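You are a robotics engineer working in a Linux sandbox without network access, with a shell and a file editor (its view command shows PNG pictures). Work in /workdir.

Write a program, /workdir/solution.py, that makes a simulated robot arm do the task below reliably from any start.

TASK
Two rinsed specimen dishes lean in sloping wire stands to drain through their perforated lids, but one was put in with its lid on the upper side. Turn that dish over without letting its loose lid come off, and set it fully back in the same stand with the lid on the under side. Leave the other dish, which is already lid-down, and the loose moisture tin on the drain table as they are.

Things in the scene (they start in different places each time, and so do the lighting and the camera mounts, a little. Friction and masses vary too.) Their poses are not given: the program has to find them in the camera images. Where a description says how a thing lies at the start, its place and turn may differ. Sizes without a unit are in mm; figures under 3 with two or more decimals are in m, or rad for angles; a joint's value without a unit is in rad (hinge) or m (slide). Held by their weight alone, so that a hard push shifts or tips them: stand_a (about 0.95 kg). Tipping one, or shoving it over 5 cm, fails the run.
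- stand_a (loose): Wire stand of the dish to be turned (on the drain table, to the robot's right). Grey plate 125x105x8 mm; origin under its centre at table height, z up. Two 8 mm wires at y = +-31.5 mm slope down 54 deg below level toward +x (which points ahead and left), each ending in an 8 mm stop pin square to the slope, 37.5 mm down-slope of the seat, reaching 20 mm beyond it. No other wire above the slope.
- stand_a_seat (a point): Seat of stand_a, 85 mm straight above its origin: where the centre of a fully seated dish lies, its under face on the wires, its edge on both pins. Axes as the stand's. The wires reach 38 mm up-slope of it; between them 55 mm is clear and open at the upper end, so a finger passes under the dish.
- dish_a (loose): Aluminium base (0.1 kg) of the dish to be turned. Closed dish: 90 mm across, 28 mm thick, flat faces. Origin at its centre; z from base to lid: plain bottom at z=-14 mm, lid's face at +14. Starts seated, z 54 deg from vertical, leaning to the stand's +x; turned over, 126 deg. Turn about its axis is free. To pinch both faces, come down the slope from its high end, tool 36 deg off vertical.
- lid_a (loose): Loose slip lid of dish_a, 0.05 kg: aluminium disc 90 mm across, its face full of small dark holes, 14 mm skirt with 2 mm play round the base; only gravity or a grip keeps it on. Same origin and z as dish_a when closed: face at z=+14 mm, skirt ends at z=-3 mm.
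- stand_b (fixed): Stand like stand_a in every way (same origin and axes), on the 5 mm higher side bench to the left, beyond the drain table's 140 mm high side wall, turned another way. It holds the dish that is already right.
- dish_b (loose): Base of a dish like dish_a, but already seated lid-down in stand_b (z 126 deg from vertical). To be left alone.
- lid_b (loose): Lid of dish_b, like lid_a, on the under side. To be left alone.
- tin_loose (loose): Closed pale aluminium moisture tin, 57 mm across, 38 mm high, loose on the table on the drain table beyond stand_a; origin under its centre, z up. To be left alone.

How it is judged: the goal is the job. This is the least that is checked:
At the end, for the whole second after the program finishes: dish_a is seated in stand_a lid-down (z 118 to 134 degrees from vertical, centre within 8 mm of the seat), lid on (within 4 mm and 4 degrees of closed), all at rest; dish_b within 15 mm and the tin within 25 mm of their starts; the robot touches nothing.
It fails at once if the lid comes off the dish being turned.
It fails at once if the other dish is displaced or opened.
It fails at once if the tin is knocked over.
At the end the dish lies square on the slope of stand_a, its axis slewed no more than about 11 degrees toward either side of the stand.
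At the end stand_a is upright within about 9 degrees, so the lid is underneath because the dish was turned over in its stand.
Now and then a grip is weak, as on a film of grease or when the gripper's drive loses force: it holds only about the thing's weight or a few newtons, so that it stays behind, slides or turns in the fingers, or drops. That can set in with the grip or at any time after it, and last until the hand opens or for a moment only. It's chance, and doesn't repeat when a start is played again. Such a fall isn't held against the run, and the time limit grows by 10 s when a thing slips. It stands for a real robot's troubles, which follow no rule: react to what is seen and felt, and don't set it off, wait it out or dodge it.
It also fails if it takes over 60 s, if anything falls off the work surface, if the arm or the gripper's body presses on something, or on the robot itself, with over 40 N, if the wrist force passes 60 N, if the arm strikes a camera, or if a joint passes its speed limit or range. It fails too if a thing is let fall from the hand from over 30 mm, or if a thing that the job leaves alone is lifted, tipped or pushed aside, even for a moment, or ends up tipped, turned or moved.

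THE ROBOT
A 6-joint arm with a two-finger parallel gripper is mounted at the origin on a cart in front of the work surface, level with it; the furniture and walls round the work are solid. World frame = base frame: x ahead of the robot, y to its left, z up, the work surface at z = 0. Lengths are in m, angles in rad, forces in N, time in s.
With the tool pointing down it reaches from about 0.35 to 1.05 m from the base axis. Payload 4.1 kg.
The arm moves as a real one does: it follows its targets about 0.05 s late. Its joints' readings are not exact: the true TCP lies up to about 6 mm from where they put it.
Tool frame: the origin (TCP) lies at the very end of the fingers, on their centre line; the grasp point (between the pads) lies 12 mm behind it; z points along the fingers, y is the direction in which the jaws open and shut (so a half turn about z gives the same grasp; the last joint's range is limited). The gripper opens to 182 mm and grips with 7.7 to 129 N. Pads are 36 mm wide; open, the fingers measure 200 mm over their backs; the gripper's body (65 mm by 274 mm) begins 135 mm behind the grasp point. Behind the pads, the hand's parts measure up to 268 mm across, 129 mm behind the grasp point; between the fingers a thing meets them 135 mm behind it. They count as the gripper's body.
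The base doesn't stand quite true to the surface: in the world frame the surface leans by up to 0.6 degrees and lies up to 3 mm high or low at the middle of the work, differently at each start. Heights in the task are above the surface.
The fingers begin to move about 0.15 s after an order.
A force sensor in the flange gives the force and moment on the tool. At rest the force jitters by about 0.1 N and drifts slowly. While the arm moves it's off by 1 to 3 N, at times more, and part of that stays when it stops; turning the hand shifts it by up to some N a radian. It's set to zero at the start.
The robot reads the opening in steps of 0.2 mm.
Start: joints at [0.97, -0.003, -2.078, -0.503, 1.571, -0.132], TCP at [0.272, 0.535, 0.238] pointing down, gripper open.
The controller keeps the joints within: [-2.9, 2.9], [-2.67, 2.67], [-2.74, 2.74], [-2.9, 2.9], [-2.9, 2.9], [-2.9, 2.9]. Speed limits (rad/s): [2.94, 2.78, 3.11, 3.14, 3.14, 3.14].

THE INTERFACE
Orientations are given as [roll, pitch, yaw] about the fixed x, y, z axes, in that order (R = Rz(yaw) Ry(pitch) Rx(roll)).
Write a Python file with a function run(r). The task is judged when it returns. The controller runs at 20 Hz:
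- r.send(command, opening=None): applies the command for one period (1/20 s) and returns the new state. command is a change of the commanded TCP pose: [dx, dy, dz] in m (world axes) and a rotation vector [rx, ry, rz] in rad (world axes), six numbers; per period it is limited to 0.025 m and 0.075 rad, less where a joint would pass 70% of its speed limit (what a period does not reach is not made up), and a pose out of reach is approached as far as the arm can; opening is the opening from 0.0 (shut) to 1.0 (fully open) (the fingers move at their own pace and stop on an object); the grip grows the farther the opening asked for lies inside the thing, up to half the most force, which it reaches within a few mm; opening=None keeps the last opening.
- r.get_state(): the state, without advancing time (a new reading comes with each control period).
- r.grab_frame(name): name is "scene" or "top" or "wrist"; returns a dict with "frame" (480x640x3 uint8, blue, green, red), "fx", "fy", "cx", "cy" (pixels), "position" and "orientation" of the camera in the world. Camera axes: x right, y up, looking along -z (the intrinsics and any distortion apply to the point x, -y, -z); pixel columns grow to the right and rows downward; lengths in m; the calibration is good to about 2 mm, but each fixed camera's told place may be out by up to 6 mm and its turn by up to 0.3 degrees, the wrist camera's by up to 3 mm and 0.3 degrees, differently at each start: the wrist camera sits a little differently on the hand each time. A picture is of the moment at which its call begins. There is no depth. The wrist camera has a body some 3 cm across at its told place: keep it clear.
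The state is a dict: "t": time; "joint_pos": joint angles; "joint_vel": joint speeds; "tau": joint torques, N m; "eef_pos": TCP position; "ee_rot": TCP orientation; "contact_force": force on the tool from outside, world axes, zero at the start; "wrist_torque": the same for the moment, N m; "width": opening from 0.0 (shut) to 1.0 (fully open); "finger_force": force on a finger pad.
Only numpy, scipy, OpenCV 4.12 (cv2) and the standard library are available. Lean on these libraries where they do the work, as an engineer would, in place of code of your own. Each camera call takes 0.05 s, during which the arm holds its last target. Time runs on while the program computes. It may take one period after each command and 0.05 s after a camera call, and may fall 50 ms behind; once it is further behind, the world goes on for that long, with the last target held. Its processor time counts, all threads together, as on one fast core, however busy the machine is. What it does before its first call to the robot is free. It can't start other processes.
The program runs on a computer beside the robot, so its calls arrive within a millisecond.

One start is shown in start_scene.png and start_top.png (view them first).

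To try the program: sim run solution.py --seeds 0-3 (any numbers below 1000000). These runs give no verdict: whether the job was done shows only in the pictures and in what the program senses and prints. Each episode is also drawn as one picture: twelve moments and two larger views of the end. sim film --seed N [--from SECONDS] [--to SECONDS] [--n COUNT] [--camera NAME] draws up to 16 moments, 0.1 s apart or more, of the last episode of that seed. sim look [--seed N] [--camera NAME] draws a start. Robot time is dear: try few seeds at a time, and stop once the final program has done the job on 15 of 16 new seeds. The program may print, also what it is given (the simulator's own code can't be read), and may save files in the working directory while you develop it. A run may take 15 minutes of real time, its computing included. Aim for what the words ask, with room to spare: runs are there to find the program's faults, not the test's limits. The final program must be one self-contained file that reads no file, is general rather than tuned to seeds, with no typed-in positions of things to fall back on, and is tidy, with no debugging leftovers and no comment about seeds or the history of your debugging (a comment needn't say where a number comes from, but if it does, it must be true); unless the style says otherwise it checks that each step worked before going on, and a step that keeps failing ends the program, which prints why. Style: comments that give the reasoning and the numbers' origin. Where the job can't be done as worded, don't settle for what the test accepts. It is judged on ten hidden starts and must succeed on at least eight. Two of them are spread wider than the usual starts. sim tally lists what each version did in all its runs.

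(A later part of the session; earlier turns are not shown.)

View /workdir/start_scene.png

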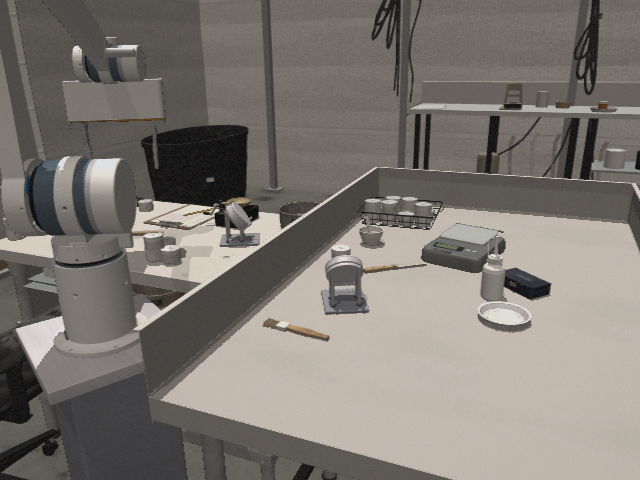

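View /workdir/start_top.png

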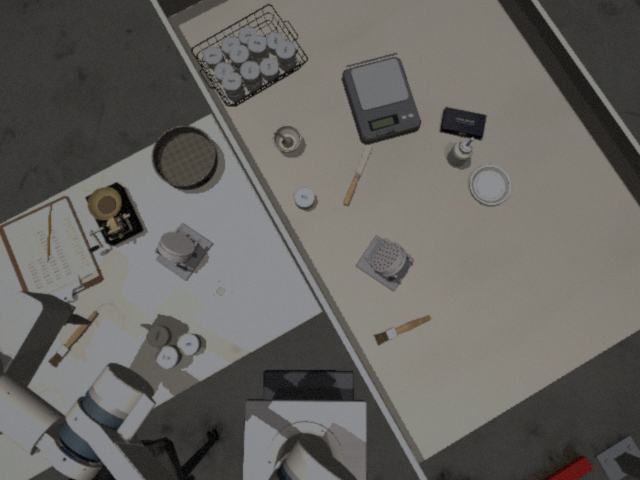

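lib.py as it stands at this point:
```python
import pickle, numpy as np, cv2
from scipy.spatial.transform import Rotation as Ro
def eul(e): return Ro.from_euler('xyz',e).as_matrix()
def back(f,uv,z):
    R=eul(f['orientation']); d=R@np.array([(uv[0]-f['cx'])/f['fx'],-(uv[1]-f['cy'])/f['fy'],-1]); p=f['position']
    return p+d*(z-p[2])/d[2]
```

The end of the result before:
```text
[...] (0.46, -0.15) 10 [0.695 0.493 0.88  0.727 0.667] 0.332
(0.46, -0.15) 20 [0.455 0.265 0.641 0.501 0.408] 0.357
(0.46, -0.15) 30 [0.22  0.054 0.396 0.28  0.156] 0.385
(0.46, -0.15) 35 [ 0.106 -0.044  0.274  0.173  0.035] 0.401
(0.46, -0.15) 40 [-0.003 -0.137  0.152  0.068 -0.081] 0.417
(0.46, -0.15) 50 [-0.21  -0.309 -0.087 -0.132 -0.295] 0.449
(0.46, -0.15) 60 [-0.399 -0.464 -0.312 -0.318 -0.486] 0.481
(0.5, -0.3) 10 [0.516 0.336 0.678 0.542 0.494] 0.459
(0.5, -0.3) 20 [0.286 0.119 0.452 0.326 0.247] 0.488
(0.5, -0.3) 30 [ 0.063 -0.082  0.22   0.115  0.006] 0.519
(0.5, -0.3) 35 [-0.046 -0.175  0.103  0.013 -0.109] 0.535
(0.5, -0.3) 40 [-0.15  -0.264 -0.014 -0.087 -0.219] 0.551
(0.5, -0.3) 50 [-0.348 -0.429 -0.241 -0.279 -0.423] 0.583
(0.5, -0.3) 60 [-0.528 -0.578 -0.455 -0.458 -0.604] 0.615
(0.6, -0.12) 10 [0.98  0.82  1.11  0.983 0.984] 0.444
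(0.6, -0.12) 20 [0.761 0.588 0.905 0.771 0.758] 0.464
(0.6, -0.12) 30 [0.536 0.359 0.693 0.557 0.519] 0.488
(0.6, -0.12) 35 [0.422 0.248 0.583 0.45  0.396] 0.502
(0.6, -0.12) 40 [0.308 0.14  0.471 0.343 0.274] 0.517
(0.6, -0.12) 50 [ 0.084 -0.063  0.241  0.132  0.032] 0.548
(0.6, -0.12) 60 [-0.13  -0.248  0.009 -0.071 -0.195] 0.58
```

```bash
cd /workdir; cat > h.py <<'E'
from lib import *
np.set_printoptions(precision=2,suppress=True,linewidth=150)
L,F=pickle.load(open('d/p1.pkl','rb'))
f=F[0][2]
g=np.log(cv2.cvtColor(f['frame'],cv2.COLOR_BGR2GRAY).astype(np.float32)+5)
bh=cv2.morphologyEx(cv2.GaussianBlur(g,(0,0),.6),cv2.MORPH_BLACKHAT,cv2.getStructuringElement(cv2.MORPH_ELLIPSE,(7,7)))
n_,lab,st,c=cv2.connectedComponentsWithStats((bh>.3).astype(np.uint8))
psi=np.radians(38); a=np.radians(54)
X=np.array([np.cos(psi),np.sin(psi),0]);Y=np.array([-X[1],X[0],0]);Z=np.array([0,0,1.])
d=np.cos(a)*X-np.sin(a)*Z; n=np.sin(a)*X+np.cos(a)*Z
c0=np.array([.522,-.228,.085])+.014*n
P=[]
for uv,s in zip(c,st):
    if not(280<uv[0]<326 and 190<uv[1]<270):continue
    ray=eul(f['orientation'])@np.array([(uv[0]-f['cx'])/f['fx'],-(uv[1]-f['cy'])/f['fy'],-1]);p=f['position']
    q=p+ray*((c0-p)@n)/(ray@n)-c0; P.append([q@d*1e3,q@Y*1e3,s[4]])
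P=np.array(P);print(len(P),P.mean(0)); Q=P[:,:2]-P[:,:2].mean(0)
r=np.hypot(*Q.T);t=np.degrees(np.arctan2(Q[:,1],Q[:,0]))
o=np.lexsort((t,np.round(r/12)));print(np.c_[r,t,P[:,2]][o])
E
python3 h.py; mkdir -p looks; for s in $(seq 6 45); do p=$(sim look --seed $s --camera top | cut -d' ' -f2); mv $p looks/t$s.png; done; for i in 1 2 3 4 5 6; do cp pics/look_$i.png looks/t$((i-1)).png; done
python3 -c "
import cv2,numpy as np
im=[cv2.imread(f'looks/t{i}.png')[150:350,280:480] for i in range(6,46)]
cv2.imwrite('m.png',np.vstack([np.hstack(im[i:i+8]) for i in range(0,40,8)]))"
```

View /workdir/m.png

```text
39 [  -8.83    4.48 7854.03]
[[     0.83    -89.28      8.  ]
 [    13.04   -174.81      9.  ]
 [    14.1    -120.76      9.  ]
 [    13.19    -63.6       9.  ]
 [    12.51     -4.82      8.  ]
 [    12.1      57.39      9.  ]
 [    11.95    122.38      7.  ]
 [    25.52   -178.32     11.  ]
 [    26.27   -149.21      9.  ]
 [    26.76   -120.61      8.  ]
 [    26.58    -92.15      7.  ]
 [    25.83    -63.02      8.  ]
 [    25.23    -32.25      6.  ]
 [    25.36     -2.17      7.  ]
 [    25.12     27.23      6.  ]
 [    25.28     58.45      8.  ]
 [    24.84     88.6       7.  ]
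 [    24.78    120.53      9.  ]
 [    24.84    151.74      9.  ]
 [    36.97   -178.74     10.  ]
 [    37.03   -158.94      9.  ]
 [    37.63   -139.63     10.  ]
 [    37.52   -120.94      9.  ]
 [    37.63   -101.62     10.  ]
 [    37.08    -82.07      9.  ]
 [    36.74    -62.63      7.  ]
 [    36.52    -41.73      8.  ]
 [    36.44    -21.41      6.  ]
 [    36.38     -1.69      6.  ]
 [    35.95     18.95      6.  ]
 [    36.8      38.12      6.  ]
 [    36.5      58.67      7.  ]
 [    35.87     78.31      9.  ]
 [    35.71     98.53      7.  ]
 [    35.29    119.9       9.  ]
 [    35.5     140.12     10.  ]
 [    35.97    161.09     12.  ]
 [    34.23    174.7  305999.  ]
 [    49.73     34.73      4.  ]]
```

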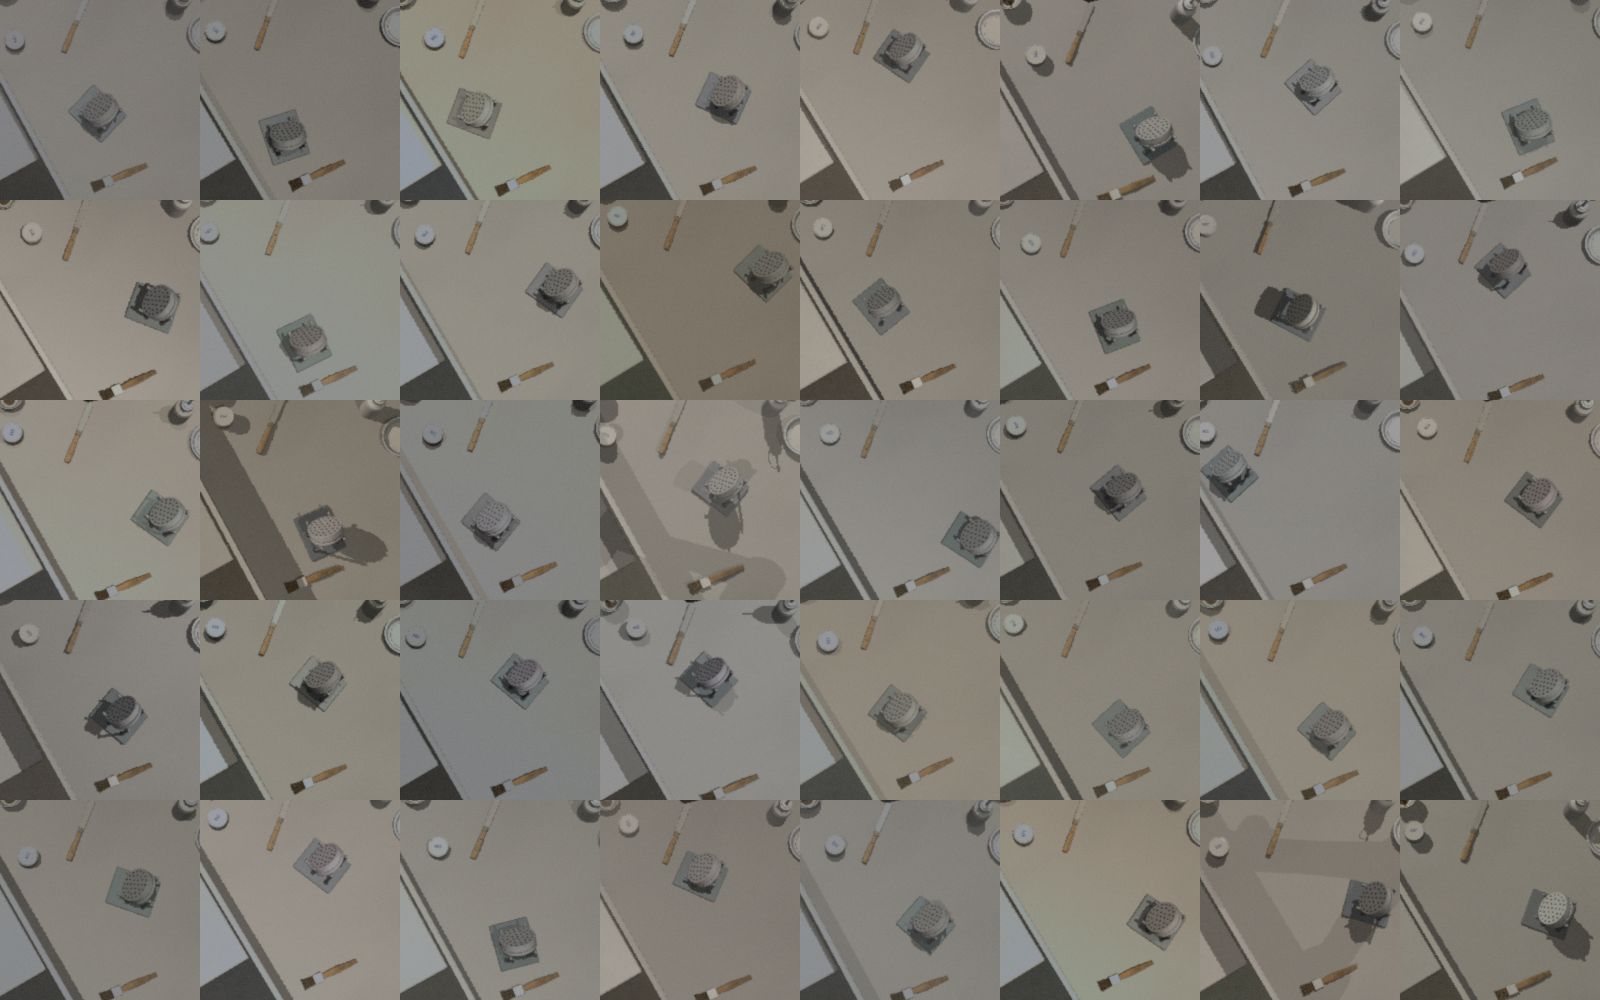

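```bash
cd /workdir; cat > top.py <<'E'
from lib import *
from scipy import ndimage
import time
def project(f,P):
    c=(P-f['position'])@eul(f['orientation'])
    return np.stack([f['cx']+f['fx']*c[...,0]/-c[...,2],f['cy']-f['fy']*c[...,1]/-c[...,2]],-1)
def find(f):
    step=.002
    xs=np.arange(.2,1.05,step); ys=np.arange(-.75,.15,step)
    gx,gy=np.meshgrid(xs,ys)
    def plan(img,z):
        uv=project(f,np.dstack([gx,gy,np.full_like(gx,z)])).astype(np.float32)
        return cv2.remap(img,uv,None,cv2.INTER_LINEAR,borderMode=cv2.BORDER_REPLICATE)
    g=np.log(cv2.cvtColor(f['frame'],cv2.COLOR_BGR2GRAY).astype(np.float32)+5)
    spots=cv2.morphologyEx(g,cv2.MORPH_BLACKHAT,np.ones((3,3),np.uint8))
    spots=cv2.GaussianBlur(plan(np.minimum(spots,.15),.093),(0,0),7)
    flat=cv2.GaussianBlur(plan(g,.008),(0,0),1)
    ex,ey=cv2.Sobel(flat,-1,1,0)/8,cv2.Sobel(flat,-1,0,1)/8
    best=np.full(gx.shape,-1.,np.float32); by=np.zeros(gx.shape)
    for yaw in np.radians(np.arange(-20,111,4)):
        c,s=np.cos(yaw),np.sin(yaw)
        a,b=np.abs(c*ex+s*ey),np.abs(c*ey-s*ex)
        e=((a-b)/(a+b+.02)).astype(np.float32)
        k=np.zeros((91,91),np.float32)
        P=np.array([[1,1],[1,-1],[-1,-1],[-1,1]])*[.0625,.0525]@np.array([[c,s],[-s,c]])/step+45
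        for i in range(4):
            cv2.line(k,np.round(P[i]).astype(int),np.round(P[(i+1)%4]).astype(int),1 if i%2==0 else -1)
        sc=cv2.filter2D(e,-1,k/np.abs(k).sum())
        m=sc>best; best[m]=sc[m]; by[m]=yaw
    tot=best*spots
    pk=(tot==ndimage.maximum_filter(tot,41))
    I=np.argwhere(pk); I=I[np.argsort(-tot[pk])][:2]
    return [(gx[i,j],gy[i,j],by[i,j],best[i,j],spots[i,j]) for i,j in I]
if __name__=='__main__':
    s,D=pickle.load(open('d/p0.pkl','rb')); f=D['top']; A=[]
    for i in range(46):
        f['frame']=cv2.imread(f'looks/t{i}.png'); t=time.process_time(); o=find(f)
        print(i,*['%.3f %.3f %3.0f e%.2f s%.3f T%.4f |'%(x,y,np.degrees(w),e,s,e*s) for x,y,w,e,s in o],round(time.process_time()-t,2)); A.append(o[0][:3])
    np.save('d/dist.npy',A)
E
python3 top.py
```

```text
0 0.912 -0.442  80 e0.45 s0.040 T0.0179 | 0.212 -0.058  92 e0.29 s0.059 T0.0174 | 0.92
1 0.204 0.076   0 e0.46 s0.059 T0.0270 | 0.204 -0.054   0 e0.42 s0.063 T0.0265 | 0.86
2 0.204 0.052  92 e0.50 s0.071 T0.0358 | 0.200 -0.074   0 e0.42 s0.064 T0.0271 | 0.86
3 0.200 -0.066   0 e0.54 s0.057 T0.0311 | 0.200 0.042   0 e0.41 s0.069 T0.0287 | 0.86
4 0.910 -0.406  80 e0.46 s0.041 T0.0185 | 0.604 -0.268  36 e0.41 s0.038 T0.0156 | 0.87
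5 0.532 -0.160  24 e0.56 s0.038 T0.0214 | 0.208 -0.052  88 e0.31 s0.069 T0.0211 | 1.15
6 0.200 -0.052   0 e0.39 s0.057 T0.0226 | 0.200 0.034  88 e0.33 s0.063 T0.0209 | 1.07
7 0.200 0.006   0 e0.49 s0.087 T0.0424 | 0.200 0.092   0 e0.45 s0.074 T0.0337 | 0.88
8 0.222 -0.060   0 e0.33 s0.077 T0.0254 | 0.532 -0.114  68 e0.53 s0.041 T0.0214 | 0.93
9 0.206 0.054  92 e0.30 s0.064 T0.0193 | 0.574 -0.246  64 e0.46 s0.040 T0.0183 | 1.24
10 0.690 -0.188  56 e0.49 s0.041 T0.0204 | 0.200 0.076  92 e0.54 s0.037 T0.0202 | 1.25
11 0.896 -0.432  80 e0.42 s0.050 T0.0210 | 0.474 -0.310  28 e0.44 s0.038 T0.0167 | 1.19
12 0.200 0.080  92 e0.43 s0.073 T0.0316 | 0.200 0.028  92 e0.37 s0.076 T0.0282 | 0.98
13 0.200 0.058   0 e0.44 s0.042 T0.0187 | 0.496 -0.258  24 e0.42 s0.037 T0.0157 | 1.03
14 0.916 -0.418  80 e0.44 s0.044 T0.0195 | 0.546 -0.324  68 e0.42 s0.044 T0.0184 | 1.01
15 0.452 -0.192  24 e0.50 s0.037 T0.0183 | 0.934 -0.190 108 e0.47 s0.029 T0.0135 | 1.06
16 0.200 -0.060  88 e0.52 s0.076 T0.0394 | 0.200 0.056  92 e0.46 s0.061 T0.0281 | 0.87
17 0.200 -0.068   0 e0.43 s0.040 T0.0174 | 0.640 -0.354  44 e0.41 s0.040 T0.0162 | 0.9
18 0.206 -0.068  88 e0.34 s0.073 T0.0247 | 0.208 0.002  92 e0.32 s0.075 T0.0244 | 1.02
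19 0.920 -0.406  80 e0.44 s0.046 T0.0200 | 0.496 -0.220  20 e0.53 s0.036 T0.0191 | 0.88
20 0.200 0.076  92 e0.47 s0.063 T0.0293 | 0.528 -0.176  64 e0.47 s0.041 T0.0194 | 0.95
21 0.888 -0.410  76 e0.43 s0.043 T0.0185 | 0.652 -0.192  44 e0.44 s0.038 T0.0167 | 0.92
22 0.214 -0.048  92 e0.29 s0.070 T0.0207 | 0.520 -0.344  52 e0.47 s0.038 T0.0180 | 0.92
23 0.204 -0.016  92 e0.45 s0.078 T0.0356 | 0.200 0.084   0 e0.31 s0.083 T0.0253 | 0.87
24 0.200 -0.072   0 e0.48 s0.076 T0.0367 | 0.200 0.062   0 e0.37 s0.069 T0.0257 | 0.89
25 0.202 -0.022  88 e0.47 s0.051 T0.0240 | 0.200 0.044  88 e0.32 s0.045 T0.0142 | 0.9
26 0.460 -0.370  56 e0.51 s0.038 T0.0194 | 0.208 -0.052  88 e0.27 s0.052 T0.0142 | 1.01
27 0.200 -0.038   0 e0.49 s0.083 T0.0404 | 0.200 0.020   0 e0.34 s0.081 T0.0281 | 1.25
28 0.212 0.004  88 e0.28 s0.078 T0.0221 | 0.212 -0.040  88 e0.28 s0.078 T0.0220 | 1.26
29 0.570 -0.274  52 e0.52 s0.040 T0.0209 | 0.900 -0.424  80 e0.43 s0.045 T0.0192 | 1.26
30 0.200 -0.048  88 e0.56 s0.060 T0.0337 | 0.200 0.066  92 e0.46 s0.061 T0.0279 | 1.26
31 0.206 -0.036  88 e0.29 s0.067 T0.0193 | 0.916 -0.406  80 e0.44 s0.036 T0.0157 | 1.01
32 0.206 0.076  92 e0.29 s0.074 T0.0213 | 0.206 -0.038  92 e0.29 s0.070 T0.0205 | 0.93
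33 0.900 -0.436  80 e0.45 s0.046 T0.0206 | 0.624 -0.206  48 e0.41 s0.039 T0.0161 | 1.03
34 0.532 -0.176  52 e0.49 s0.037 T0.0182 | 0.204 0.066   0 e0.35 s0.045 T0.0156 | 0.94
35 0.492 -0.238  40 e0.47 s0.035 T0.0165 | 0.206 -0.044  88 e0.30 s0.049 T0.0150 | 0.99
36 0.484 -0.254  48 e0.47 s0.038 T0.0176 | 0.914 -0.194 104 e0.47 s0.031 T0.0144 | 0.95
37 0.900 -0.430  76 e0.46 s0.046 T0.0211 | 0.594 -0.294  56 e0.43 s0.044 T0.0191 | 0.97
38 0.916 -0.194 104 e0.48 s0.034 T0.0162 | 0.590 -0.274  72 e0.41 s0.039 T0.0159 | 1.14
39 0.200 -0.082   0 e0.45 s0.069 T0.0312 | 0.200 0.046   0 e0.43 s0.064 T0.0273 | 1.21
40 0.450 -0.218  16 e0.54 s0.035 T0.0193 | 0.906 -0.454  80 e0.46 s0.037 T0.0168 | 1.32
41 0.632 -0.186  64 e0.44 s0.038 T0.0169 | 0.894 -0.420  80 e0.42 s0.037 T0.0158 | 1.13
42 0.502 -0.252  48 e0.43 s0.037 T0.0156 | 0.902 -0.184 104 e0.45 s0.030 T0.0136 | 1.12
43 0.200 0.070   0 e0.45 s0.072 T0.0322 | 0.200 -0.066   0 e0.41 s0.068 T0.0282 | 1.15
44 0.200 -0.066  92 e0.55 s0.078 T0.0426 | 0.200 0.048  88 e0.58 s0.070 T0.0403 | 1.02
45 0.910 -0.412  80 e0.45 s0.043 T0.0194 | 0.528 -0.316  68 e0.47 s0.036 T0.0171 | 1.12
```

```bash
cd /workdir; cat > top.py <<'E'
from lib import *
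from scipy import ndimage
import time
cv2.setNumThreads(1)
def project(f,P):
    c=(P-f['position'])@eul(f['orientation'])
    return np.stack([f['cx']+f['fx']*c[...,0]/-c[...,2],f['cy']-f['fy']*c[...,1]/-c[...,2]],-1)
H=np.array([[0,0]]+[[r*np.cos(a),r*np.sin(a)] for r,k in ((.013,6),(.0255,12),(.0365,18)) for a in np.arange(k)*2*np.pi/k])
def axes(psi):
    a=np.radians(54)
    X=np.array([np.cos(psi),np.sin(psi),0]);Y=np.array([-X[1],X[0],0]);Z=np.array([0,0,1.])
    return np.cos(a)*X-np.sin(a)*Z,Y,np.sin(a)*X+np.cos(a)*Z
T=[]
u=np.arange(-26,27)*.0015; U,V=np.meshgrid(u,u)
for sp in np.radians(np.arange(0,60,4)):
    h=H@np.array([[np.cos(sp),np.sin(sp)],[-np.sin(sp),np.cos(sp)]])
    t=-np.exp(-((U[...,None]-h[:,0])/.004)**2/2-((V[...,None]-h[:,1])/.0023)**2/2).sum(-1)
    m=np.hypot(U,V)<.040
    T.append(((t-t[m].mean())*m).astype(np.float32))
def find(f):
    step=.003
    xs=np.arange(.2,1.05,step); ys=np.arange(-.75,.15,step)
    gx,gy=np.meshgrid(xs,ys)
    def samp(img,P): return cv2.remap(img,project(f,P).astype(np.float32),None,cv2.INTER_CUBIC,borderMode=cv2.BORDER_REPLICATE)
    g=np.log(cv2.cvtColor(f['frame'],cv2.COLOR_BGR2GRAY).astype(np.float32)+5)
    hp=np.clip(g-cv2.GaussianBlur(g,(0,0),1.5),-.1,.1)
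    flat=cv2.GaussianBlur(samp(g,np.dstack([gx,gy,0*gx+.008])),(0,0),.7)
    ex,ey=cv2.Sobel(flat,-1,1,0)/8,cv2.Sobel(flat,-1,0,1)/8
    best=np.full(gx.shape,-1.,np.float32); by=np.zeros(gx.shape)
    for yaw in np.radians(np.arange(-15,106,5)):
        c,s=float(np.cos(yaw)),float(np.sin(yaw))
        a,b=np.abs(c*ex+s*ey),np.abs(c*ey-s*ex)
        e=((a-b)/(a+b+.02))
        k=np.zeros((61,61),np.float32)
        P=np.array([[1,1],[1,-1],[-1,-1],[-1,1]])*[.0625,.0525]@np.array([[c,s],[-s,c]])/step+30
        for i in range(4):
            cv2.line(k,np.round(P[i]).astype(int),np.round(P[(i+1)%4]).astype(int),1 if i%2==0 else -1)
        sc=cv2.filter2D(e,-1,k/np.abs(k).sum())
        m=sc>best; best[m]=sc[m]; by[m]=yaw
    pk=(best==ndimage.maximum_filter(best,9))
    I=np.argwhere(pk); I=I[np.argsort(-best[pk])][:25]
    out=[]; u=np.arange(-36,37)*.0015; U,V=np.meshgrid(u,u)
    for rank,(i,j) in enumerate(I):
        d,Y,n=axes(by[i,j]); c=np.array([gx[i,j],gy[i,j],.085])+.014*n
        p=samp(hp,c+U[...,None]*d+V[...,None]*Y)
        sc=max(cv2.matchTemplate(p,t,cv2.TM_CCORR_NORMED).max() for t in T)
        out.append((gx[i,j],gy[i,j],by[i,j],best[i,j],sc,rank))
    return sorted(out,key=lambda o:-o[3]*o[4])[:2]
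if __name__=='__main__':
    s,D=pickle.load(open('d/p0.pkl','rb')); f=D['top']; A=[]
    for i in range(46):
        f['frame']=cv2.imread(f'looks/t{i}.png'); t=time.process_time(); o=find(f)
        print(i,*['%.3f %.3f %3.0f e%.2f s%.3f r%d |'%(x,y,np.degrees(w),e,s,k) for x,y,w,e,s,k in o],round(time.process_time()-t,2)); A.append(o[0][:3])
    np.save('d/dist.npy',A)
E
python3 top.py
```

```text
0 0.521 -0.222  40 e0.41 s0.698 r4 | 0.923 -0.201 105 e0.49 s0.297 r0 | 0.66
1 0.632 -0.213  55 e0.50 s0.709 r1 | 0.953 -0.411  80 e0.45 s0.259 r4 | 0.67
2 0.542 -0.255  40 e0.44 s0.725 r4 | 0.203 -0.063  90 e0.50 s0.270 r1 | 0.67
3 0.566 -0.324  55 e0.50 s0.688 r1 | 0.938 -0.426  80 e0.45 s0.265 r3 | 0.62
4 0.602 -0.267  35 e0.42 s0.749 r4 | 0.911 -0.405  80 e0.48 s0.279 r1 | 0.65
5 0.530 -0.159  25 e0.61 s0.687 r0 | 0.923 -0.174 105 e0.49 s0.256 r1 | 0.65
6 0.530 -0.174  45 e0.49 s0.781 r1 | 0.938 -0.186 105 e0.50 s0.311 r0 | 0.65
7 0.467 -0.141  20 e0.53 s0.717 r1 | 0.962 -0.189 105 e0.43 s0.293 r7 | 0.62
8 0.530 -0.114  70 e0.57 s0.771 r0 | 0.923 -0.402  80 e0.45 s0.294 r2 | 0.6
9 0.575 -0.246  65 e0.50 s0.719 r0 | 0.926 -0.201 105 e0.47 s0.293 r1 | 0.59
10 0.689 -0.189  55 e0.53 s0.738 r1 | 0.200 0.075  90 e0.57 s0.255 r0 | 0.65
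11 0.473 -0.312  30 e0.50 s0.687 r0 | 0.908 -0.192 105 e0.49 s0.300 r1 | 0.65
12 0.605 -0.219  40 e0.44 s0.703 r2 | 0.920 -0.183 105 e0.47 s0.291 r0 | 0.7
13 0.494 -0.258  20 e0.50 s0.685 r1 | 0.959 -0.189 105 e0.49 s0.289 r2 | 0.65
14 0.545 -0.324  70 e0.48 s0.686 r1 | 0.920 -0.177 105 e0.48 s0.279 r0 | 0.69
15 0.452 -0.192  25 e0.53 s0.719 r0 | 0.935 -0.192 105 e0.49 s0.302 r1 | 0.68
16 0.593 -0.330  55 e0.48 s0.694 r4 | 0.200 0.054  90 e0.54 s0.279 r1 | 0.65
17 0.644 -0.351  45 e0.39 s0.737 r6 | 0.956 -0.183 105 e0.51 s0.241 r0 | 0.63
18 0.551 -0.132  40 e0.57 s0.782 r0 | 0.923 -0.426  80 e0.45 s0.271 r2 | 0.67
19 0.497 -0.222  20 e0.56 s0.699 r0 | 0.923 -0.405  80 e0.46 s0.285 r2 | 0.7
20 0.530 -0.177  65 e0.52 s0.612 r2 | 0.200 0.090  90 e0.54 s0.232 r1 | 0.67
21 0.650 -0.192  45 e0.45 s0.642 r1 | 0.905 -0.177 105 e0.45 s0.306 r0 | 0.64
22 0.521 -0.345  55 e0.48 s0.715 r0 | 0.905 -0.192 105 e0.46 s0.320 r1 | 0.62
23 0.479 -0.240  25 e0.49 s0.664 r1 | 0.914 -0.405  75 e0.41 s0.280 r4 | 0.6
24 0.506 -0.156  50 e0.52 s0.729 r0 | 0.947 -0.198 105 e0.51 s0.269 r1 | 0.63
25 0.596 -0.237  50 e0.42 s0.665 r6 | 0.200 -0.021  90 e0.58 s0.277 r0 | 0.63
26 0.461 -0.369  55 e0.52 s0.677 r0 | 0.917 -0.414  80 e0.45 s0.284 r2 | 0.64
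27 0.587 -0.234  40 e0.45 s0.697 r2 | 0.935 -0.171 105 e0.47 s0.266 r1 | 0.65
28 0.641 0.006  40 e0.45 s0.727 r2 | 0.935 -0.156 105 e0.50 s0.272 r0 | 0.61
29 0.569 -0.276  50 e0.55 s0.657 r0 | 0.911 -0.186 105 e0.48 s0.272 r1 | 0.66
30 0.524 -0.231  50 e0.44 s0.680 r6 | 0.200 -0.045  90 e0.62 s0.266 r0 | 0.64
31 0.614 -0.234  50 e0.37 s0.695 r5 | 0.929 -0.174 105 e0.49 s0.268 r0 | 0.7
32 0.620 -0.237  50 e0.49 s0.744 r0 | 0.917 -0.408  80 e0.45 s0.280 r2 | 0.67
33 0.623 -0.207  45 e0.41 s0.638 r4 | 0.905 -0.195 105 e0.48 s0.291 r0 | 0.65
34 0.533 -0.177  50 e0.49 s0.675 r1 | 0.956 -0.174 105 e0.50 s0.260 r0 | 0.69
35 0.491 -0.240  40 e0.52 s0.684 r0 | 0.920 -0.420  75 e0.44 s0.253 r2 | 0.64
36 0.485 -0.255  45 e0.48 s0.717 r0 | 0.908 -0.432  80 e0.46 s0.300 r2 | 0.63
37 0.596 -0.294  60 e0.46 s0.679 r2 | 0.914 -0.195 105 e0.49 s0.310 r0 | 0.66
38 0.590 -0.273  70 e0.48 s0.712 r1 | 0.917 -0.195 105 e0.50 s0.288 r0 | 0.67
39 0.662 -0.243  50 e0.51 s0.748 r1 | 0.200 0.036  90 e0.46 s0.297 r4 | 0.63
40 0.449 -0.219  15 e0.60 s0.771 r0 | 0.920 -0.213 105 e0.49 s0.330 r1 | 0.66
41 0.632 -0.186  65 e0.47 s0.774 r1 | 0.905 -0.183 105 e0.47 s0.305 r0 | 0.64
42 0.503 -0.252  50 e0.41 s0.767 r3 | 0.905 -0.186 105 e0.48 s0.294 r0 | 0.63
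43 0.506 -0.333  55 e0.52 s0.691 r0 | 0.941 -0.417  80 e0.45 s0.259 r2 | 0.65
44 0.560 -0.369  75 e0.43 s0.651 r6 | 0.932 -0.429  75 e0.54 s0.249 r2 | 0.7
45 0.527 -0.315  70 e0.48 s0.642 r0 | 0.914 -0.174 105 e0.48 s0.318 r1 | 0.64
```

```bash
cd /workdir; time (for s in $(seq 46 165); do p=$(sim look --seed $s --camera top | cut -d' ' -f2); mv $p looks/t$s.png; done); cat > dist.py <<'E'
from top import *
s,D=pickle.load(open('d/p0.pkl','rb')); f=D['top']; A=[]
for i in range(166):
    f['frame']=cv2.imread(f'looks/t{i}.png'); o=find(f); A.append([*o[0],o[1][4]])
A=np.array(A); np.save('d/dist.npy',A[:,:3])
np.set_printoptions(precision=3,suppress=True,linewidth=150)
print(A.min(0),A.max(0))
w=(A[:,:2]-[.4,-.04])@[.5,-.866]
o=np.argsort(w)[:8]; print(np.c_[o,w[o],A[o,:2],np.degrees(A[o,2])])
im=np.full((700,700,3),255,np.uint8)
for x,y,p in A[:,:3]:
    a=np.array([150-y*1000,900-x*1000]); cv2.arrowedLine(im,a.astype(int),(a-15*np.array([np.sin(p),np.cos(p)])).astype(int),(0,0,0),1,16)
cv2.imwrite('m.png',np.hstack([im[:960].repeat(1,0).copy() if 0 else cv2.resize(im,(960,960)),np.vstack([cv2.imread(f'looks/t{i}.png') for i in o[:2]])]))
E
python3 dist.py
```

View /workdir/m.png

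```text
[ 0.443 -0.408  0.175  0.342  0.58   0.     0.228] [0.689 0.006 1.396 0.607 0.792 8.    0.33 ]
[[ 28.      0.081   0.641   0.006  40.   ]
 [154.      0.091   0.485  -0.096  40.   ]
 [157.      0.098   0.536  -0.075  45.   ]
 [ 88.      0.1     0.446  -0.129  50.   ]
 [ 90.      0.103   0.446  -0.132  45.   ]
 [ 68.      0.106   0.464  -0.126  55.   ]
 [  7.      0.121   0.467  -0.141  20.   ]
 [ 62.      0.122   0.542  -0.099  50.   ]]

real	13m33.175s
user	0m7.666s
sys	0m3.311s
```

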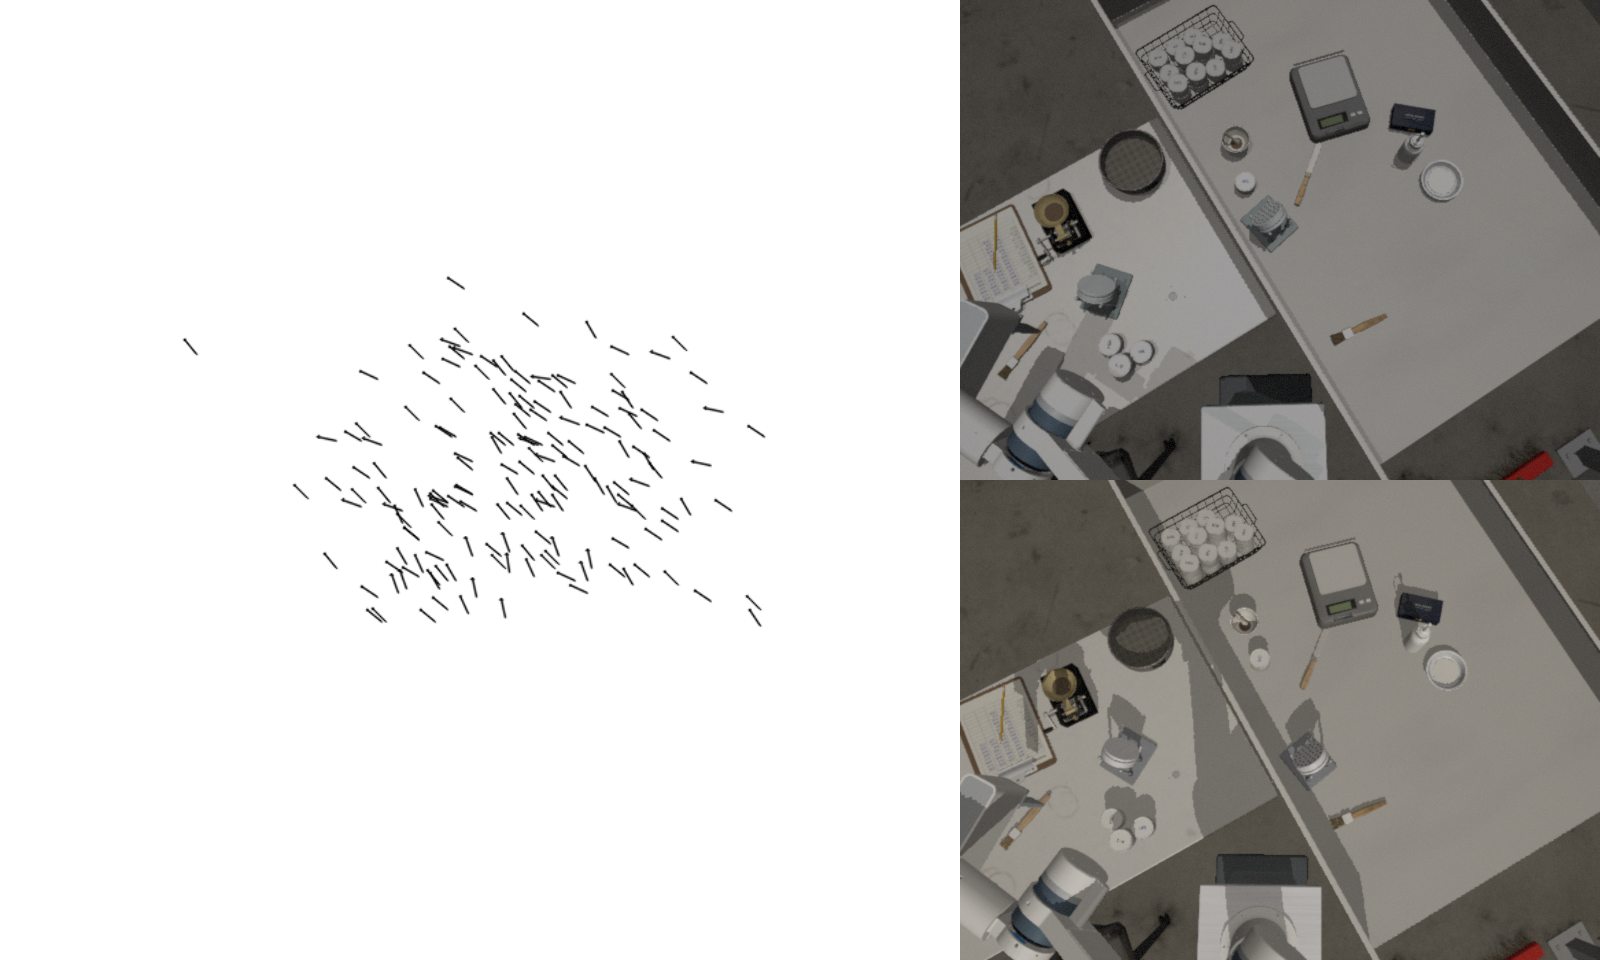

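```bash
cd /workdir; cat > ik.py <<'E'
from top import *
np.set_printoptions(precision=3,suppress=True,linewidth=150)
def rv(v): return Ro.from_rotvec(v).as_matrix()
def ik(p,R):
    d1,a2,a3,d4,d5,d6=0.3116,0.4483,0.4265,0.0787,0.2227,0.3155
    w=p-d6*R[:,2]; r=np.hypot(w[0],w[1])
    q1=np.arctan2(w[1],w[0])-np.arcsin(d4/r)
    M=rv([0,0,-q1])@R
    q5=np.arccos(-M[1,2]); ph=np.arctan2(-M[2,2],M[0,2]); q6=np.arctan2(-M[1,0],-M[1,1])
    x=np.sqrt(r*r-d4*d4)-d5*np.sin(ph); z=w[2]-d1-d5*np.cos(ph)
    e=np.arccos(np.clip((x*x+z*z-a2*a2-a3*a3)/(2*a2*a3),-1,1))
    q2=np.arctan2(x,z)-np.arctan2(a3*np.sin(e),a2+a3*np.cos(e))
    return np.array([q1,q2,-e,ph-q2-e,q5,q6])
if __name__=='__main__':
  L,F=pickle.load(open('d/p1.pkl','rb'))
  print(max(np.abs(ik(s['eef_pos'],eul(s['ee_rot']))-s['joint_pos']).max() for s in L))
  A=np.load('d/dist.npy'); O=[]
  for i,(x,y,psi) in enumerate(A):
    d,Y,n=axes(psi); R=np.c_[-Y,np.cross(d,-Y),d]; s=np.array([x,y,.085])
    q=ik(s+.015*d,R); q2=ik(s-.08*d,R)
    o=[ik(s+.015*rv(n*t)@d,rv(n*t)@R) for t in (-.2,.2)]
    wall=min((c[:2]-[.4,-.04])@[.5,-.866] for c in [s-.12*d-.137*n+k*.033*Y for k in (-1,1)])
    O.append([i,x,y,np.degrees(psi),q[2],q2[2],o[0][2],o[1][2],q[5],o[0][5],o[1][5],wall,q[3],q[4]])
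  O=np.array(O); print(O[np.argsort(O[:,4])][:25]); print(O[np.argsort(O[:,11])][:6]); print(np.histogram(np.abs(O[:,8]),[0,.05,.1,.15,.2,.26,2]),O.min(0),O.max(0))
E
python3 ik.py
```

```text
0.0005302105722085892
[[  7.      0.467  -0.141  20.     -2.807  -2.879  -2.797  -2.722   0.496   0.681   0.305   0.057  -2.151   2.139]
 [ 94.      0.47   -0.147  20.     -2.795  -2.865  -2.789  -2.707   0.49    0.673   0.3     0.064  -2.12    2.141]
 [ 40.      0.449  -0.219  15.     -2.768  -2.816  -2.78   -2.662   0.415   0.595   0.231   0.101  -1.978   2.158]
 [ 47.      0.464  -0.198  15.     -2.764  -2.836  -2.764  -2.674   0.491   0.67    0.302   0.09   -2.069   2.141]
 [ 15.      0.452  -0.192  25.     -2.759  -2.754  -2.806  -2.618   0.238   0.414   0.071   0.109  -1.733   2.186]
 [109.      0.482  -0.159  25.     -2.741  -2.779  -2.765  -2.626   0.374   0.552   0.194   0.095  -1.889   2.165]
 [154.      0.485  -0.096  40.     -2.734  -2.712  -2.799  -2.58    0.171   0.342   0.012   0.09   -1.619   2.192]
 [141.      0.47   -0.171  30.     -2.727  -2.717  -2.785  -2.58    0.207   0.38    0.044   0.115  -1.66    2.189]
 [140.      0.488  -0.147  30.     -2.721  -2.738  -2.762  -2.59    0.295   0.471   0.123   0.104  -1.767   2.178]
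 [ 90.      0.446  -0.132  45.     -2.721  -2.631  -2.852  -2.536  -0.101   0.04   -0.218   0.118  -1.255   2.197]
 [ 98.      0.482  -0.222  10.     -2.707  -2.812  -2.703  -2.638   0.605   0.775   0.417   0.106  -2.118   2.109]
 [146.      0.476  -0.183  30.     -2.698  -2.689  -2.762  -2.55    0.198   0.369   0.036   0.129  -1.623   2.19 ]
 [ 52.      0.494  -0.195  20.     -2.69   -2.752  -2.71   -2.588   0.447   0.62    0.265   0.117  -1.915   2.151]
 [ 88.      0.446  -0.129  50.     -2.681  -2.577  -2.833  -2.491  -0.197  -0.072  -0.297   0.131  -1.12    2.19 ]
 [ 59.      0.518  -0.144  25.     -2.677  -2.748  -2.694  -2.581   0.478   0.65    0.296   0.1    -1.936   2.144]
 [ 93.      0.473  -0.171  40.     -2.653  -2.596  -2.765  -2.476  -0.008   0.145  -0.142   0.149  -1.339   2.199]
 [ 19.      0.497  -0.222  20.     -2.649  -2.701  -2.681  -2.537   0.405   0.575   0.227   0.142  -1.821   2.16 ]
 [ 71.      0.476  -0.177  40.     -2.638  -2.582  -2.752  -2.461  -0.013   0.14   -0.146   0.156  -1.325   2.199]
 [  5.      0.53   -0.159  25.     -2.636  -2.705  -2.659  -2.536   0.47    0.639   0.29    0.119  -1.88    2.146]
 [ 23.      0.479  -0.24   25.     -2.634  -2.638  -2.7    -2.489   0.22    0.389   0.057   0.164  -1.597   2.188]
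 [116.      0.446  -0.168  50.     -2.615  -2.506  -2.777  -2.421  -0.266  -0.153  -0.355   0.165  -1.02    2.182]
 [157.      0.536  -0.075  45.     -2.614  -2.612  -2.685  -2.464   0.197   0.364   0.036   0.113  -1.553   2.19 ]
 [ 68.      0.464  -0.126  55.     -2.61   -2.505  -2.77   -2.417  -0.252  -0.135  -0.343   0.153  -1.035   2.184]
 [ 79.      0.485  -0.282  15.     -2.605  -2.656  -2.642  -2.49    0.399   0.567   0.223   0.173  -1.771   2.161]
 [ 13.      0.494  -0.258  20.     -2.603  -2.64   -2.65   -2.478   0.339   0.508   0.167   0.172  -1.705   2.171]]
[[  7.      0.467  -0.141  20.     -2.807  -2.879  -2.797  -2.722   0.496   0.681   0.305   0.057  -2.151   2.139]
 [ 94.      0.47   -0.147  20.     -2.795  -2.865  -2.789  -2.707   0.49    0.673   0.3     0.064  -2.12    2.141]
 [ 28.      0.641   0.006  40.     -2.427  -2.525  -2.454  -2.344   0.605   0.753   0.433   0.08   -1.811   2.109]
 [154.      0.485  -0.096  40.     -2.734  -2.712  -2.799  -2.58    0.171   0.342   0.012   0.09   -1.619   2.192]
 [ 47.      0.464  -0.198  15.     -2.764  -2.836  -2.764  -2.674   0.491   0.67    0.302   0.09   -2.069   2.141]
 [109.      0.482  -0.159  25.     -2.741  -2.779  -2.765  -2.626   0.374   0.552   0.194   0.095  -1.889   2.165]]
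(array([15, 17, 23, 16, 20, 75]), array([0.  , 0.05, 0.1 , 0.15, 0.2 , 0.26, 2.  ])) [ 0.     0.443 -0.408 10.    -2.807 -2.879 -2.852 -2.722 -0.758 -0.722 -0.775  0.057 -2.151  2.056] [165.      0.689   0.006  80.     -1.695  -1.535  -1.897  -1.473   0.605   0.775   0.433   0.497  -0.297   2.199]
```

```bash
cd /workdir; cat > b.py <<'E'
from ik import *
from scipy.optimize import least_squares
L,F=pickle.load(open('d/p1.pkl','rb'))
for s in L[150:205]: print(round(s['t'],2),s['eef_pos']*1e3,np.degrees(s['ee_rot']),s['contact_force'],round(s['width']*182,1))
def tri(obs):
    def res(P): return np.concatenate([project(F[i][2],P)-np.array(uv)/4.5-[210,150]+.5 for i,uv in obs])
    o=least_squares(res,[.5,-.2,.1]); return o.x,np.abs(o.fun).max()
d,Y,n=axes(np.radians(38)); S=np.c_[d,Y,n]
for nm,obs in dict(endR=[(4,(535,314)),(6,(278,333)),(10,(568,553))],endL=[(0,(612,508)),(4,(531,673)),(6,(614,330)),(10,(245,538))],pinL=[(0,(316,459)),(10,(294,280))],pinR=[(4,(355,248)),(10,(565,293))],footR=[(4,(797,255)),(0,(598,193)),(10,(543,668))]).items():
    P,e=tri(obs); print(nm,(P-[.522,-.228,.085])@S*1e3,P,e)
E
python3 b.py
```

```text
7.55 [ 479.241 -266.006  213.155] [-155.      -0.457  -51.924] [  5.223 -10.879  -0.093] 56.2
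7.6 [ 475.715 -270.506  212.638] [-152.846   -0.792  -51.965] [  4.02  -10.854  -0.266] 55.2
7.65 [ 472.554 -274.842  212.38 ] [-150.86    -1.128  -52.004] [  3.35  -12.351   1.536] 54.8
7.7 [ 469.038 -278.024  210.984] [-149.088   -1.189  -52.048] [  3.836 -11.149   0.403] 54.6
7.75 [ 465.825 -280.672  209.277] [-147.558   -1.172  -52.095] [  3.015 -11.579   1.43 ] 54.6
7.8 [ 463.141 -282.85   207.646] [-146.303   -1.132  -52.145] [  4.197 -11.196   1.02 ] 54.6
7.85 [ 461.072 -284.57   206.316] [-145.368   -1.084  -52.2  ] [  4.246 -11.938   1.085] 54.6
7.9 [ 459.702 -285.321  205.206] [-144.735   -0.996  -52.233] [  3.682 -11.552   1.492] 54.6
7.95 [ 458.909 -284.853  204.071] [-144.423   -0.833  -52.252] [  3.689 -11.901   1.309] 54.6
8.0 [ 458.624 -283.68   203.146] [-144.305   -0.687  -52.227] [  4.144 -11.595   1.461] 54.6
8.05 [ 458.323 -282.719  202.412] [-144.239   -0.578  -52.207] [  4.688 -10.846   0.968] 54.6
8.1 [ 458.015 -281.918  201.757] [-144.195   -0.481  -52.193] [  4.952 -10.984   1.743] 54.6
8.15 [ 457.776 -281.259  201.227] [-144.159   -0.401  -52.182] [  4.225 -11.504   1.464] 54.6
8.2 [ 457.578 -280.751  200.814] [-144.129   -0.337  -52.175] [  4.429 -11.432   1.487] 54.6
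8.25 [ 457.455 -280.387  200.539] [-144.107   -0.294  -52.168] [  4.563 -11.946   1.768] 54.6
8.3 [ 457.36  -280.101  200.287] [-144.087   -0.256  -52.163] [  4.866 -11.686   1.654] 54.6
8.5 [ 457.052 -279.226  198.961] [-144.022   -0.076  -52.154] [  5.013 -11.713   2.985] 54.6
8.55 [ 457.046 -278.733  197.222] [-143.998   -0.021  -52.134] [  2.962 -12.004   1.341] 54.6
8.6 [ 459.068 -278.814  194.371] [-144.06    -0.248  -52.216] [  3.753 -13.151   3.113] 54.6
8.65 [ 462.674 -277.238  189.048] [-144.065   -0.371  -52.334] [  3.647 -14.747   2.292] 54.6
8.7 [ 466.987 -273.864  181.236] [-144.035   -0.355  -52.361] [  3.946 -13.242   3.251] 54.6
8.75 [ 471.427 -269.486  171.848] [-144.022   -0.222  -52.349] [  5.81  -11.274   2.304] 54.6
8.8 [ 475.8   -264.775  162.101] [-144.006   -0.037  -52.315] [  5.438 -10.898   0.471] 54.6
8.85 [ 479.749 -260.241  152.895] [-143.99     0.175  -52.269] [  3.641 -10.449  -0.778] 54.6
8.9 [ 482.889 -256.27   144.967] [-143.976    0.403  -52.211] [  5.161 -11.872  -0.45 ] 54.6
8.95 [ 484.836 -253.167  139.027] [-143.96     0.644  -52.146] [  3.641 -11.568  -1.13 ] 54.6
9.0 [ 485.628 -251.501  136.015] [-143.957    0.823  -52.114] [  4.704 -11.069  -0.723] 54.6
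9.05 [ 486.237 -251.624  136.308] [-143.964    0.74   -52.126] [  4.798 -12.102   1.951] 54.6
9.1 [ 486.622 -252.101  137.184] [-143.977    0.607  -52.155] [  3.914 -11.591   1.081] 54.6
9.15 [ 487.02  -252.452  138.244] [-143.988    0.467  -52.168] [  4.678 -11.424   1.323] 54.6
9.2 [ 487.439 -252.657  139.245] [-143.999    0.335  -52.161] [  4.537 -11.898   1.074] 54.6
9.25 [ 487.832 -252.688  140.034] [-144.006    0.233  -52.143] [  4.319 -11.377   1.566] 54.6
9.3 [ 488.153 -252.576  140.547] [-144.011    0.168  -52.118] [  4.478 -11.576   1.191] 54.6
9.35 [ 488.409 -252.443  140.875] [-144.016    0.124  -52.095] [  4.864 -11.382   1.096] 54.6
9.45 [ 488.705 -252.345  141.474] [-144.023    0.052  -52.07 ] [  4.126 -11.356  -0.972] 54.6
9.5 [ 487.82  -251.05   142.657] [-144.007    0.236  -52.036] [  5.189 -11.096  -0.248] 54.6
9.55 [ 484.577 -248.613  145.156] [-143.947    0.659  -51.707] [ 5.725 -9.583 -2.67 ] 54.6
9.6 [ 481.265 -249.629  151.763] [-143.904    0.692  -51.54 ] [  6.214 -11.259   1.171] 54.6
9.65 [ 479.38  -253.492  160.628] [-143.909    0.263  -51.552] [  4.831 -12.786   2.625] 54.6
9.7 [ 479.252 -257.58   167.872] [-143.952   -0.34   -51.631] [  4.211 -11.841   4.349] 54.6
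9.75 [ 479.468 -259.63   170.468] [-143.973   -0.617  -51.672] [  4.563 -12.353   4.096] 54.6
9.8 [ 478.962 -259.753  169.9  ] [-143.964   -0.513  -51.691] [  4.557 -11.039   1.648] 54.6
9.85 [ 478.342 -259.748  168.881] [-143.947   -0.363  -51.725] [  4.812 -10.999   1.818] 54.6
9.9 [ 477.717 -259.958  167.848] [-143.932   -0.225  -51.778] [  4.095 -10.865   1.062] 54.6
9.95 [ 477.15  -260.267  167.006] [-143.919   -0.113  -51.838] [  4.487 -11.119   1.279] 54.6
10.0 [ 476.68  -260.671  166.422] [-143.91    -0.034  -51.898] [  4.405 -10.801   0.513] 54.6
10.05 [ 476.564 -261.454  166.446] [-143.909   -0.032  -51.947] [  4.332 -10.841   0.905] 54.6
10.1 [ 476.581 -262.259  166.683] [-143.91    -0.054  -51.995] [  4.882 -11.256   1.614] 54.6
10.15 [ 476.586 -262.854  166.907] [-143.912   -0.072  -52.034] [  4.877 -10.785   1.164] 54.6
10.2 [ 476.558 -263.223  167.02 ] [-143.913    0.217  -52.464] [  4.331 -11.025   0.978] 54.6
10.25 [ 476.487 -263.396  167.03 ] [-143.919    0.761  -53.223] [  3.592 -11.124   1.443] 54.6
10.3 [ 476.441 -263.479  167.026] [-143.935    1.409  -54.118] [  4.587 -11.802   1.568] 54.6
10.35 [ 476.407 -263.507  167.012] [-143.971    2.203  -55.212] [  4.318 -12.271   0.589] 54.6
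10.4 [ 476.419 -263.518  167.03 ] [-144.029    3.125  -56.485] [  3.89  -11.117   1.108] 54.6
10.45 [ 476.421 -263.513  167.028] [-144.12     4.163  -57.919] [  3.924 -11.064   0.261] 54.6
endR [-44.773 -26.942 -20.801] [ 0.505 -0.276  0.109] 1.6811969528459372
endL [-44.278  35.756 -19.588] [ 0.467 -0.226  0.109] 2.0670111275925365
pinL [33.692 35.597 16.243] [ 0.526 -0.18   0.067] 1.1870523946346054
pinR [ 28.997 -27.535  15.188] [ 0.562 -0.232  0.07 ] 0.35121671697902457
footR [ 35.392 -25.182 -78.428] [ 0.504 -0.274  0.01 ] 1.0206879698260423
```

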